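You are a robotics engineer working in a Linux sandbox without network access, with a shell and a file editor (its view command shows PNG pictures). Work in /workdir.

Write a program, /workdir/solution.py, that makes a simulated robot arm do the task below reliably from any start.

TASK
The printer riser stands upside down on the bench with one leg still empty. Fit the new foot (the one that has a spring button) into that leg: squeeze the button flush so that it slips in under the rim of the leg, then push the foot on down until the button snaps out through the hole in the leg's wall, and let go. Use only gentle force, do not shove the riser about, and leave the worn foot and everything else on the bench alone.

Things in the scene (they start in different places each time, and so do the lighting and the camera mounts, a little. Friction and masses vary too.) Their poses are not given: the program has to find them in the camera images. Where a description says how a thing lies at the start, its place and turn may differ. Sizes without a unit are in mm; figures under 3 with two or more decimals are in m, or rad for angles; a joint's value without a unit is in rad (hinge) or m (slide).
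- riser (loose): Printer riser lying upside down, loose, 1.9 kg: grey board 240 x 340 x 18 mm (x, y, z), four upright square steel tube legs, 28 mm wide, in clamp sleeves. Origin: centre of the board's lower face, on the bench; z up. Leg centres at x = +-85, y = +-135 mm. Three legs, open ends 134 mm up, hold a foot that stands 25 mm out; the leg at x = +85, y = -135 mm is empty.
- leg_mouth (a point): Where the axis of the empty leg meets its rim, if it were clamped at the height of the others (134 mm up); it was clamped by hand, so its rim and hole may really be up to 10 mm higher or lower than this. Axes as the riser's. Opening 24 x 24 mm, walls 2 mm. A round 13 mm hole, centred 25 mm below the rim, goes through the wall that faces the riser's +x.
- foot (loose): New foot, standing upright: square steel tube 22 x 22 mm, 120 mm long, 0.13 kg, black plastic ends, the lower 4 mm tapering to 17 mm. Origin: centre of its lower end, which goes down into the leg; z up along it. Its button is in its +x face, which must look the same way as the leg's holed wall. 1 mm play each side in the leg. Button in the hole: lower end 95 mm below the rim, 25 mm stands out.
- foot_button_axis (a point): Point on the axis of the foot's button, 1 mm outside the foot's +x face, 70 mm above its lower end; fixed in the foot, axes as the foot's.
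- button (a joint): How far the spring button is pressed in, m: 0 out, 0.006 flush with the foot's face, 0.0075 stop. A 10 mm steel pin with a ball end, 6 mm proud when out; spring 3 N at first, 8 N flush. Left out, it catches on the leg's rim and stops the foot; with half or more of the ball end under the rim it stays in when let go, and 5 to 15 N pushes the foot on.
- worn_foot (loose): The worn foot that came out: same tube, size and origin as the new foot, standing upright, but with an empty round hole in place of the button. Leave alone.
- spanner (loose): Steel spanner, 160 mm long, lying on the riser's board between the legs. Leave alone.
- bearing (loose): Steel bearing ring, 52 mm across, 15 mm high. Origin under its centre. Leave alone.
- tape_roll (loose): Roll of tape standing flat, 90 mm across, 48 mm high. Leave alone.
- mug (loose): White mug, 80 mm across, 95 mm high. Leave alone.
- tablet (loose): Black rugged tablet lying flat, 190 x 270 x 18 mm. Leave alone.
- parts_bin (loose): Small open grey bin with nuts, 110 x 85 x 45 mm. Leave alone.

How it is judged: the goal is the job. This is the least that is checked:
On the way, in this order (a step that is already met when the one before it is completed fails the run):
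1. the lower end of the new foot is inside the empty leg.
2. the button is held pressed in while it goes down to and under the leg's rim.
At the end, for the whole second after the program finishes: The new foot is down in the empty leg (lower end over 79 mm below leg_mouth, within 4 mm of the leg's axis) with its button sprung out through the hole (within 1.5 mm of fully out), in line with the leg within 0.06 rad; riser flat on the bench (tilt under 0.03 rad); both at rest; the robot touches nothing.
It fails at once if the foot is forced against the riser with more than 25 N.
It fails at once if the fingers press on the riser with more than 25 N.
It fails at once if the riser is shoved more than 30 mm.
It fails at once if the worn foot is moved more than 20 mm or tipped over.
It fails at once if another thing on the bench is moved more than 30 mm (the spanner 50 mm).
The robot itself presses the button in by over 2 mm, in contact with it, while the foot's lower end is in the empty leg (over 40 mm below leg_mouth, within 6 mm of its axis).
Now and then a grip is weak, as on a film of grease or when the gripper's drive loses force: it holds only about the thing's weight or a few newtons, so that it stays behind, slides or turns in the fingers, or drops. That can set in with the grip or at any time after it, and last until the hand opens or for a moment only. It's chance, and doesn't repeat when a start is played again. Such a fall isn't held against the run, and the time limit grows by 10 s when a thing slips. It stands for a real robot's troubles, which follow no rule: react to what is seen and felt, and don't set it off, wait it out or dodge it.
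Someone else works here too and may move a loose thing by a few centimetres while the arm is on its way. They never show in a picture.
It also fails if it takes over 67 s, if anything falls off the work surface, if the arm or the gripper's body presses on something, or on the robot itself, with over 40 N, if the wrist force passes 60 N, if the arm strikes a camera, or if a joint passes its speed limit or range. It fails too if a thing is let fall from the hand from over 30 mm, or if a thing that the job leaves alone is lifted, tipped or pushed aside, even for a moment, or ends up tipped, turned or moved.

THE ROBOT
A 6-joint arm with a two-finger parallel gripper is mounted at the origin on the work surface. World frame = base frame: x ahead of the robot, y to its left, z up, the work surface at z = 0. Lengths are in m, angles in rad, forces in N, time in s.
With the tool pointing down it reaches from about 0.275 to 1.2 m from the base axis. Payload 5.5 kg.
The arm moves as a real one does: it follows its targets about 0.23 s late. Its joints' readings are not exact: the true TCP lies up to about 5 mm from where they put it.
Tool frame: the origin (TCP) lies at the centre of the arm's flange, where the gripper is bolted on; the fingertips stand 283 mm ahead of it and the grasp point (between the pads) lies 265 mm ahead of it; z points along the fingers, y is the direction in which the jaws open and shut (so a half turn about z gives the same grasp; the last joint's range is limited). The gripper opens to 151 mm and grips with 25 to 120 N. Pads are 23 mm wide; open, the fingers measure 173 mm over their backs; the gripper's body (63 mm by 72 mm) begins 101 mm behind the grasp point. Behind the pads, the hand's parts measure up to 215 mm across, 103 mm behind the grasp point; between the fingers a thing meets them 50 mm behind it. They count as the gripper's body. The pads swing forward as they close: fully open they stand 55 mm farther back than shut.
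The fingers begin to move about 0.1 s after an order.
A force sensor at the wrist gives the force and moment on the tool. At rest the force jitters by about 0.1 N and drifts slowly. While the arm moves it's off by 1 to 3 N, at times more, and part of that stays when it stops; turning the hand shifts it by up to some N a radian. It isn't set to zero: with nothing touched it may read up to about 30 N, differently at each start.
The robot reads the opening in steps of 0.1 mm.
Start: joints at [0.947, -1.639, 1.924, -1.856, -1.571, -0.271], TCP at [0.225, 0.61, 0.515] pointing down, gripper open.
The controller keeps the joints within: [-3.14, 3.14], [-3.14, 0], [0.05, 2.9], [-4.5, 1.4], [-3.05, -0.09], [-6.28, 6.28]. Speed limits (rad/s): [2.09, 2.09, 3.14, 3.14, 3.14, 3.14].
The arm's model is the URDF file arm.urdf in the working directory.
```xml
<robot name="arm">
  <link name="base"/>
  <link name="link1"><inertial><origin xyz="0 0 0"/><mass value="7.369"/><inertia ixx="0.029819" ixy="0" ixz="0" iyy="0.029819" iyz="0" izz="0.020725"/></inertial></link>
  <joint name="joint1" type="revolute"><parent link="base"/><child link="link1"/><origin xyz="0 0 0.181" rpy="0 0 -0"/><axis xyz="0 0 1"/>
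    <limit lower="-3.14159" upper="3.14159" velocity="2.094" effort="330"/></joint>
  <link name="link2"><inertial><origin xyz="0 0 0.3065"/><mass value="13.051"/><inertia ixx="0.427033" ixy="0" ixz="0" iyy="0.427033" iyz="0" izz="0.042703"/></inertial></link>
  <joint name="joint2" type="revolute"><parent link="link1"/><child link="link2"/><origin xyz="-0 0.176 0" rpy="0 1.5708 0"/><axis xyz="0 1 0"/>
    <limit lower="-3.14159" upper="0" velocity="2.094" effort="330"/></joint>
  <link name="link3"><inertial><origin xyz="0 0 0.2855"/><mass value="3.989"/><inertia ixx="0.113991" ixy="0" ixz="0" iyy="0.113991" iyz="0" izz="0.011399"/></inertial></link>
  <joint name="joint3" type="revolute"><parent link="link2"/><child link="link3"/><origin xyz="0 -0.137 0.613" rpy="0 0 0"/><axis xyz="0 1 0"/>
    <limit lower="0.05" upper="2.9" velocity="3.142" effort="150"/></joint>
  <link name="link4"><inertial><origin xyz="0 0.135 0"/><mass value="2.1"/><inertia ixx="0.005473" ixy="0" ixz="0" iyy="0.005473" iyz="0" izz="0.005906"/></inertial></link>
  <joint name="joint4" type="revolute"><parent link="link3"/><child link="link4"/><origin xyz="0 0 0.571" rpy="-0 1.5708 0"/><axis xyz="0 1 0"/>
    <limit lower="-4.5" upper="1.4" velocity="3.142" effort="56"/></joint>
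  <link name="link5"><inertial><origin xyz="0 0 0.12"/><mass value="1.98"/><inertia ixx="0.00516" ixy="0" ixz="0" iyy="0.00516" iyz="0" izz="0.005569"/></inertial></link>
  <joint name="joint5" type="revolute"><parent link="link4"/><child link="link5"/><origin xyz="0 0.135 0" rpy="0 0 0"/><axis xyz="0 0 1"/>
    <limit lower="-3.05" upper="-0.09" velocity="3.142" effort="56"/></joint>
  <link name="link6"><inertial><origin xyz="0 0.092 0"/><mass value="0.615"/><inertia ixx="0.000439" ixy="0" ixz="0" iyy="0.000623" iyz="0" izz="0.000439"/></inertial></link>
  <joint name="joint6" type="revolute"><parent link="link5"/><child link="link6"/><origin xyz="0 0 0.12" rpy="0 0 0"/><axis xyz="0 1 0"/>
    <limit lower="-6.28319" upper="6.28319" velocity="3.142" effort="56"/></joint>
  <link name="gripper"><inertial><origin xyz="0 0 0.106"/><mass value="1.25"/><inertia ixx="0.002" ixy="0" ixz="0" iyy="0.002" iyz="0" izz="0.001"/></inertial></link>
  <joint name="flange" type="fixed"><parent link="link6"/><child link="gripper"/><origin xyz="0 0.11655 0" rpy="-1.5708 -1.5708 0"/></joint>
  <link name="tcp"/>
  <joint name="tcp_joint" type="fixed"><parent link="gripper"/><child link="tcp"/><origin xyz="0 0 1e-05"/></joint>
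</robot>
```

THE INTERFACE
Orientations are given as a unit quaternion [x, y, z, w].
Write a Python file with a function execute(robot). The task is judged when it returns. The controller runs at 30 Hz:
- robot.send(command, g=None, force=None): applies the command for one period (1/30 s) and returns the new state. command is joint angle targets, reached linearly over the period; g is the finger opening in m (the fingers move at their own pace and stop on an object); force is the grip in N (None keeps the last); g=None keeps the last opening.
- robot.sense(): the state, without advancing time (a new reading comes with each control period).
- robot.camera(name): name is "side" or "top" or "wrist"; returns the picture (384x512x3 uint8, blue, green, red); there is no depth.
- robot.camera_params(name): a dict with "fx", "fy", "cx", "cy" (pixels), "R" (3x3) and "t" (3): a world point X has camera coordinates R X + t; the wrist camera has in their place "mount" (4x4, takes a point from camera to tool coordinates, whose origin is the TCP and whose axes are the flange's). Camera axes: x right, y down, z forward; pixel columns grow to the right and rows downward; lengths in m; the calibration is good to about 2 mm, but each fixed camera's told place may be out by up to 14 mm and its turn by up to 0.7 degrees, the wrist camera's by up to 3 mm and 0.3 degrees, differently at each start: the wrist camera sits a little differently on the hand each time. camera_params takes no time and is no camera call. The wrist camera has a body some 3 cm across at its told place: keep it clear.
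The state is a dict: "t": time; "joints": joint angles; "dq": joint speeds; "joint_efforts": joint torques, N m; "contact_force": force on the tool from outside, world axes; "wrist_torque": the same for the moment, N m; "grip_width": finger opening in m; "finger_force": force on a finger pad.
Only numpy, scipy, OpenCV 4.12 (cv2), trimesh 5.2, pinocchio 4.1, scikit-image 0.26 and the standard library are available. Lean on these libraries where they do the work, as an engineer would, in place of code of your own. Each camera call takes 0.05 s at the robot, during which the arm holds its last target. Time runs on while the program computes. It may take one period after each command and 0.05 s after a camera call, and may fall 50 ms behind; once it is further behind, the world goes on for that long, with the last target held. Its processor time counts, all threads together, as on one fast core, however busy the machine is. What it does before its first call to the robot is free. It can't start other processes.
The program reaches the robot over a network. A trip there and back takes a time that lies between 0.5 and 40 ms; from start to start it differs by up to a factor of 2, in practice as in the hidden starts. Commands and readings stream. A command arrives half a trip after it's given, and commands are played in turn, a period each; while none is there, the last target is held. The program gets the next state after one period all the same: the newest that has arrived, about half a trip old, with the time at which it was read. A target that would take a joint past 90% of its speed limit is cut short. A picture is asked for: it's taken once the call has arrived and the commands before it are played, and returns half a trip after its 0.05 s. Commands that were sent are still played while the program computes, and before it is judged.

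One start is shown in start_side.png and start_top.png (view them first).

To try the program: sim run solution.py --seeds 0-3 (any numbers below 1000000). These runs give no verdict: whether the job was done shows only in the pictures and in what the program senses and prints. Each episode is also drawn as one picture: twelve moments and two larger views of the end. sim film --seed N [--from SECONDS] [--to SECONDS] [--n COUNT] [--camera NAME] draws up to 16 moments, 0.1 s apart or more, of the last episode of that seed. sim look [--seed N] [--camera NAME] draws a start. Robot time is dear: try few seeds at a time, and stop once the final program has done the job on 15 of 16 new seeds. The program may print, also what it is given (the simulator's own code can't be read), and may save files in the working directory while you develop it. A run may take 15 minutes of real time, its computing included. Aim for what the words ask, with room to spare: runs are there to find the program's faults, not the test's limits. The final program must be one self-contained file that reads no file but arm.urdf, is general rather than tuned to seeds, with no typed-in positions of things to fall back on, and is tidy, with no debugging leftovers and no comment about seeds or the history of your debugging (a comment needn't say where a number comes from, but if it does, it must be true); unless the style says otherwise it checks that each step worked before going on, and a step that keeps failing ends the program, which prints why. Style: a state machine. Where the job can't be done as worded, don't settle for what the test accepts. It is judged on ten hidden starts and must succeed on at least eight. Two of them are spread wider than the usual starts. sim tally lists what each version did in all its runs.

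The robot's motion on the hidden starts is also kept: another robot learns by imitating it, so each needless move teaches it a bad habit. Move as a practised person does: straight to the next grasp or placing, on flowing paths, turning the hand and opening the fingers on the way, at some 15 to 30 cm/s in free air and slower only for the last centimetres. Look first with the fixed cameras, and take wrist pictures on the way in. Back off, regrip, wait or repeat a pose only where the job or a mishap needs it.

View /workdir/start_side.png

View /workdir/start_top.png

```bash
cd /workdir; ls -la; sim --help; sim run --help; sim look --help; sim film --help; nproc; python3 -V
```

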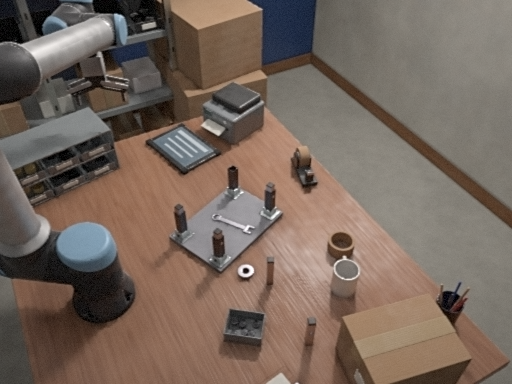

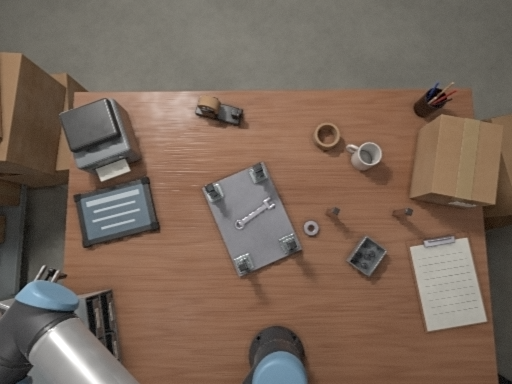

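```text
total 556
drwxr-xr-x  3 agent agent   4096 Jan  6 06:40 .
drwxr-xr-x 23 root  root    4096 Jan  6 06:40 ..
-rw-r--r--  1 agent agent   2861 Jan  1  1970 arm.urdf
drwxr-xr-x  2 agent agent   4096 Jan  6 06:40 pics
-rw-r--r--  1 agent agent 294589 Jan  1  1970 start_side.png
-rw-r--r--  1 agent agent 255560 Jan  1  1970 start_top.png
usage: sim [-h] {run,look,film,tally} ...

positional arguments:
  {run,look,film,tally}

options:
  -h, --help            show this help message and exit
usage: sim run [-h] [--seeds SEEDS] [--film] program

positional arguments:
  program

options:
  -h, --help     show this help message and exit
  --seeds SEEDS
  --film
usage: sim look [-h] [--seed SEED] [--camera CAMERA]

options:
  -h, --help       show this help message and exit
  --seed SEED
  --camera CAMERA
usage: sim film [-h] [--seed SEED] [--from START] [--to STOP] [--n N]
                [--camera CAMERA]

options:
  -h, --help       show this help message and exit
  --seed SEED
  --from START
  --to STOP
  --n N
  --camera CAMERA
4
Python 3.13.15
```

```bash
cd /workdir; for s in 0 1 2 3 4 5; do sim look --seed $s; done; sim look --seed 0 --camera wrist; ls -la pics; sim tally
```

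```text
picture: /workdir/pics/look_1.png
picture: /workdir/pics/look_2.png
picture: /workdir/pics/look_3.png
picture: /workdir/pics/look_4.png
picture: /workdir/pics/look_5.png
picture: /workdir/pics/look_6.png
picture: /workdir/pics/look_7.png
total 1948
drwxr-xr-x 2 agent agent   4096 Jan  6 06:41 .
drwxr-xr-x 3 agent agent   4096 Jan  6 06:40 ..
-rw-r--r-- 1 agent agent 288846 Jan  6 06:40 look_1.png
-rw-r--r-- 1 agent agent 280520 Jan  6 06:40 look_2.png
-rw-r--r-- 1 agent agent 291359 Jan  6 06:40 look_3.png
-rw-r--r-- 1 agent agent 294214 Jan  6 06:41 look_4.png
-rw-r--r-- 1 agent agent 278776 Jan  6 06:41 look_5.png
-rw-r--r-- 1 agent agent 291130 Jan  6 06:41 look_6.png
-rw-r--r-- 1 agent agent 242333 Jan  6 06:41 look_7.png
no runs yet
```

```bash
cd /workdir; mkdir -p d; cat > cap.py <<'E'
import numpy as np, cv2, pickle, time
def execute(robot):
    o={'s':robot.sense()}
    for c in ['top','side','wrist']:
        o[c]=robot.camera(c); o[c+'_p']=robot.camera_params(c)
    k=time.time()
    pickle.dump(o,open('/workdir/d/cap_%d.pkl'%(k*1000),'wb'))
    print(o['s']); 
    for c in ['top','side','wrist']: print(o[c+'_p'])
E
sim run cap.py --seeds 0-1; ls d pics
python3 -c "
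import cv2,numpy as np
im=[cv2.imread('pics/look_%d.png'%i) for i in range(1,8)]
print([i.shape for i in im])
cv2.imwrite('m.png',np.vstack([np.hstack(im[0:3]),np.hstack(im[3:6])]))"
```

View /workdir/m.png

View /workdir/pics/look_7.png

```text
seed 0: ran (1.51 s)
  peaks (forces smoothed over 0.04 s; joint_speed as a share of its limit): {'wrist_N': 0.02, 'joint_speed': 0.0}
  printed:
    {'t': 0.0, 'joints': array([ 0.94699424, -1.63870292,  1.92421078, -1.85629781, -1.57079979,
           -0.27101499]), 'dq': array([ 5.36186989e-04, -4.19439205e-04, -2.82103575e-04, -1.03678666e-03,
           -8.84933989e-04, -9.95454584e-05]), 'joint_efforts': array([ 4.08596651e-02, -4.05937862e+01, -4.72424108e+01, -4.58944938e+00,
           -8.37558032e-03,  1.98932764e-02]), 'contact_force': array([  7.61509249,  14.83287811, -24.85761576]), 'wrist_torque': array([ 0.36518866, -0.45513027, -0.15903702]), 'finger_force': 0.0, 'grip_width': 0.150792}
    {'fx': 349.84846622676207, 'fy': 349.84846622676207, 'cx': 260.79705356623145, 'cy': 192.5259986522391, 'R': array([[-0.01301818, -0.99991442,  0.0012922 ],
           [-0.99220941,  0.01275771, -0.12392629],
           [ 0.1238992 , -0.00289543, -0.99229059]]), 't': array([0.04796105, 0.56753639, 1.17672184])}
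    {'fx': 492.8758841712216, 'fy': 492.8758841712216, 'cx': 252.8322043513369, 'cy': 194.4051870677467, 'R': array([[ 8.83578257e-01, -4.68282721e-01, -8.69771442e-04],
           [-3.30269827e-01, -6.21850031e-01, -7.10087587e-01],
           [ 3.31980880e-01,  6.27705212e-01, -7.04112820e-01]]), 't': array([-0.46322263,  0.27835469,  1.53735074])}
    {'fx': 405.99946774497994, 'fy': 405.99946774497994, 'cx': 263.5075586246233, 'cy': 198.52283877549033, 'mount': array([[-9.42906982e-04, -9.38082348e-01, -3.46411056e-01,
             9.37926322e-02],
           [ 9.99999553e-01, -8.61006436e-04, -3.90321323e-04,
            -1.19706284e-02],
           [ 6.78913949e-05, -3.46411269e-01,  9.38082740e-01,
             6.05356934e-02],
           [ 0.00000000e+00,  0.00000000e+00,  0.00000000e+00,
             1.00000000e+00]])}
seed 1: ran (1.51 s)
  peaks (forces smoothed over 0.04 s; joint_speed as a share of its limit): {'wrist_N': 0.02, 'joint_speed': 0.0}
  printed:
    {'t': 0.0, 'joints': array([ 0.94700122, -1.63869652,  1.92420105, -1.85630476, -1.57079782,
           -0.27099653]), 'dq': array([-0.00023917,  0.00012713, -0.00011673, -0.0006168 ,  0.00127265,
            0.00087878]), 'joint_efforts': array([ 5.16670516e-02, -4.06591384e+01, -4.72177446e+01, -4.58204817e+00,
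            4.66964558e-02,  4.63684174e-02]), 'contact_force': array([  2.26319625, -14.00039228,  -6.40608902]), 'wrist_torque': array([-0.15123092,  0.05540389, -0.16510903]), 'finger_force': 0.0, 'grip_width': 0.150792}
    {'fx': 349.84846622676207, 'fy': 349.84846622676207, 'cx': 260.79705356623145, 'cy': 192.5259986522391, 'R': array([[-0.01974227, -0.99976715, -0.0087111 ],
           [-0.99082674,  0.02072927, -0.13353902],
           [ 0.13368851,  0.00599483, -0.99100527]]), 't': array([0.07632457, 0.55303996, 1.18880383])}
    {'fx': 492.8758841712216, 'fy': 492.8758841712216, 'cx': 252.8322043513369, 'cy': 194.4051870677467, 'R': array([[ 0.86913505, -0.49410916, -0.02145674],
           [-0.36497405, -0.61150101, -0.70204021],
           [ 0.33376369,  0.61799891, -0.71181399]]), 't': array([-0.45588179,  0.29715341,  1.54010674])}
    {'fx': 405.99946774497994, 'fy': 405.99946774497994, 'cx': 263.5075586246233, 'cy': 198.52283877549033, 'mount': array([[-9.42906982e-04, -9.38082348e-01, -3.46411056e-01,
             9.37926639e-02],
           [ 9.99999553e-01, -8.61006436e-04, -3.90321323e-04,
            -1.19724032e-02],
           [ 6.78913949e-05, -3.46411269e-01,  9.38082740e-01,
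             6.05371478e-02],
           [ 0.00000000e+00,  0.00000000e+00,  0.00000000e+00,
             1.00000000e+00]])}
2 run
d:
cap_1799217679845.pkl
cap_1799217679981.pkl

pics:
look_1.png
look_2.png
look_3.png
look_4.png
look_5.png
look_6.png
look_7.png
[(384, 512, 3), (384, 512, 3), (384, 512, 3), (384, 512, 3), (384, 512, 3), (384, 512, 3), (384, 512, 3)]
```

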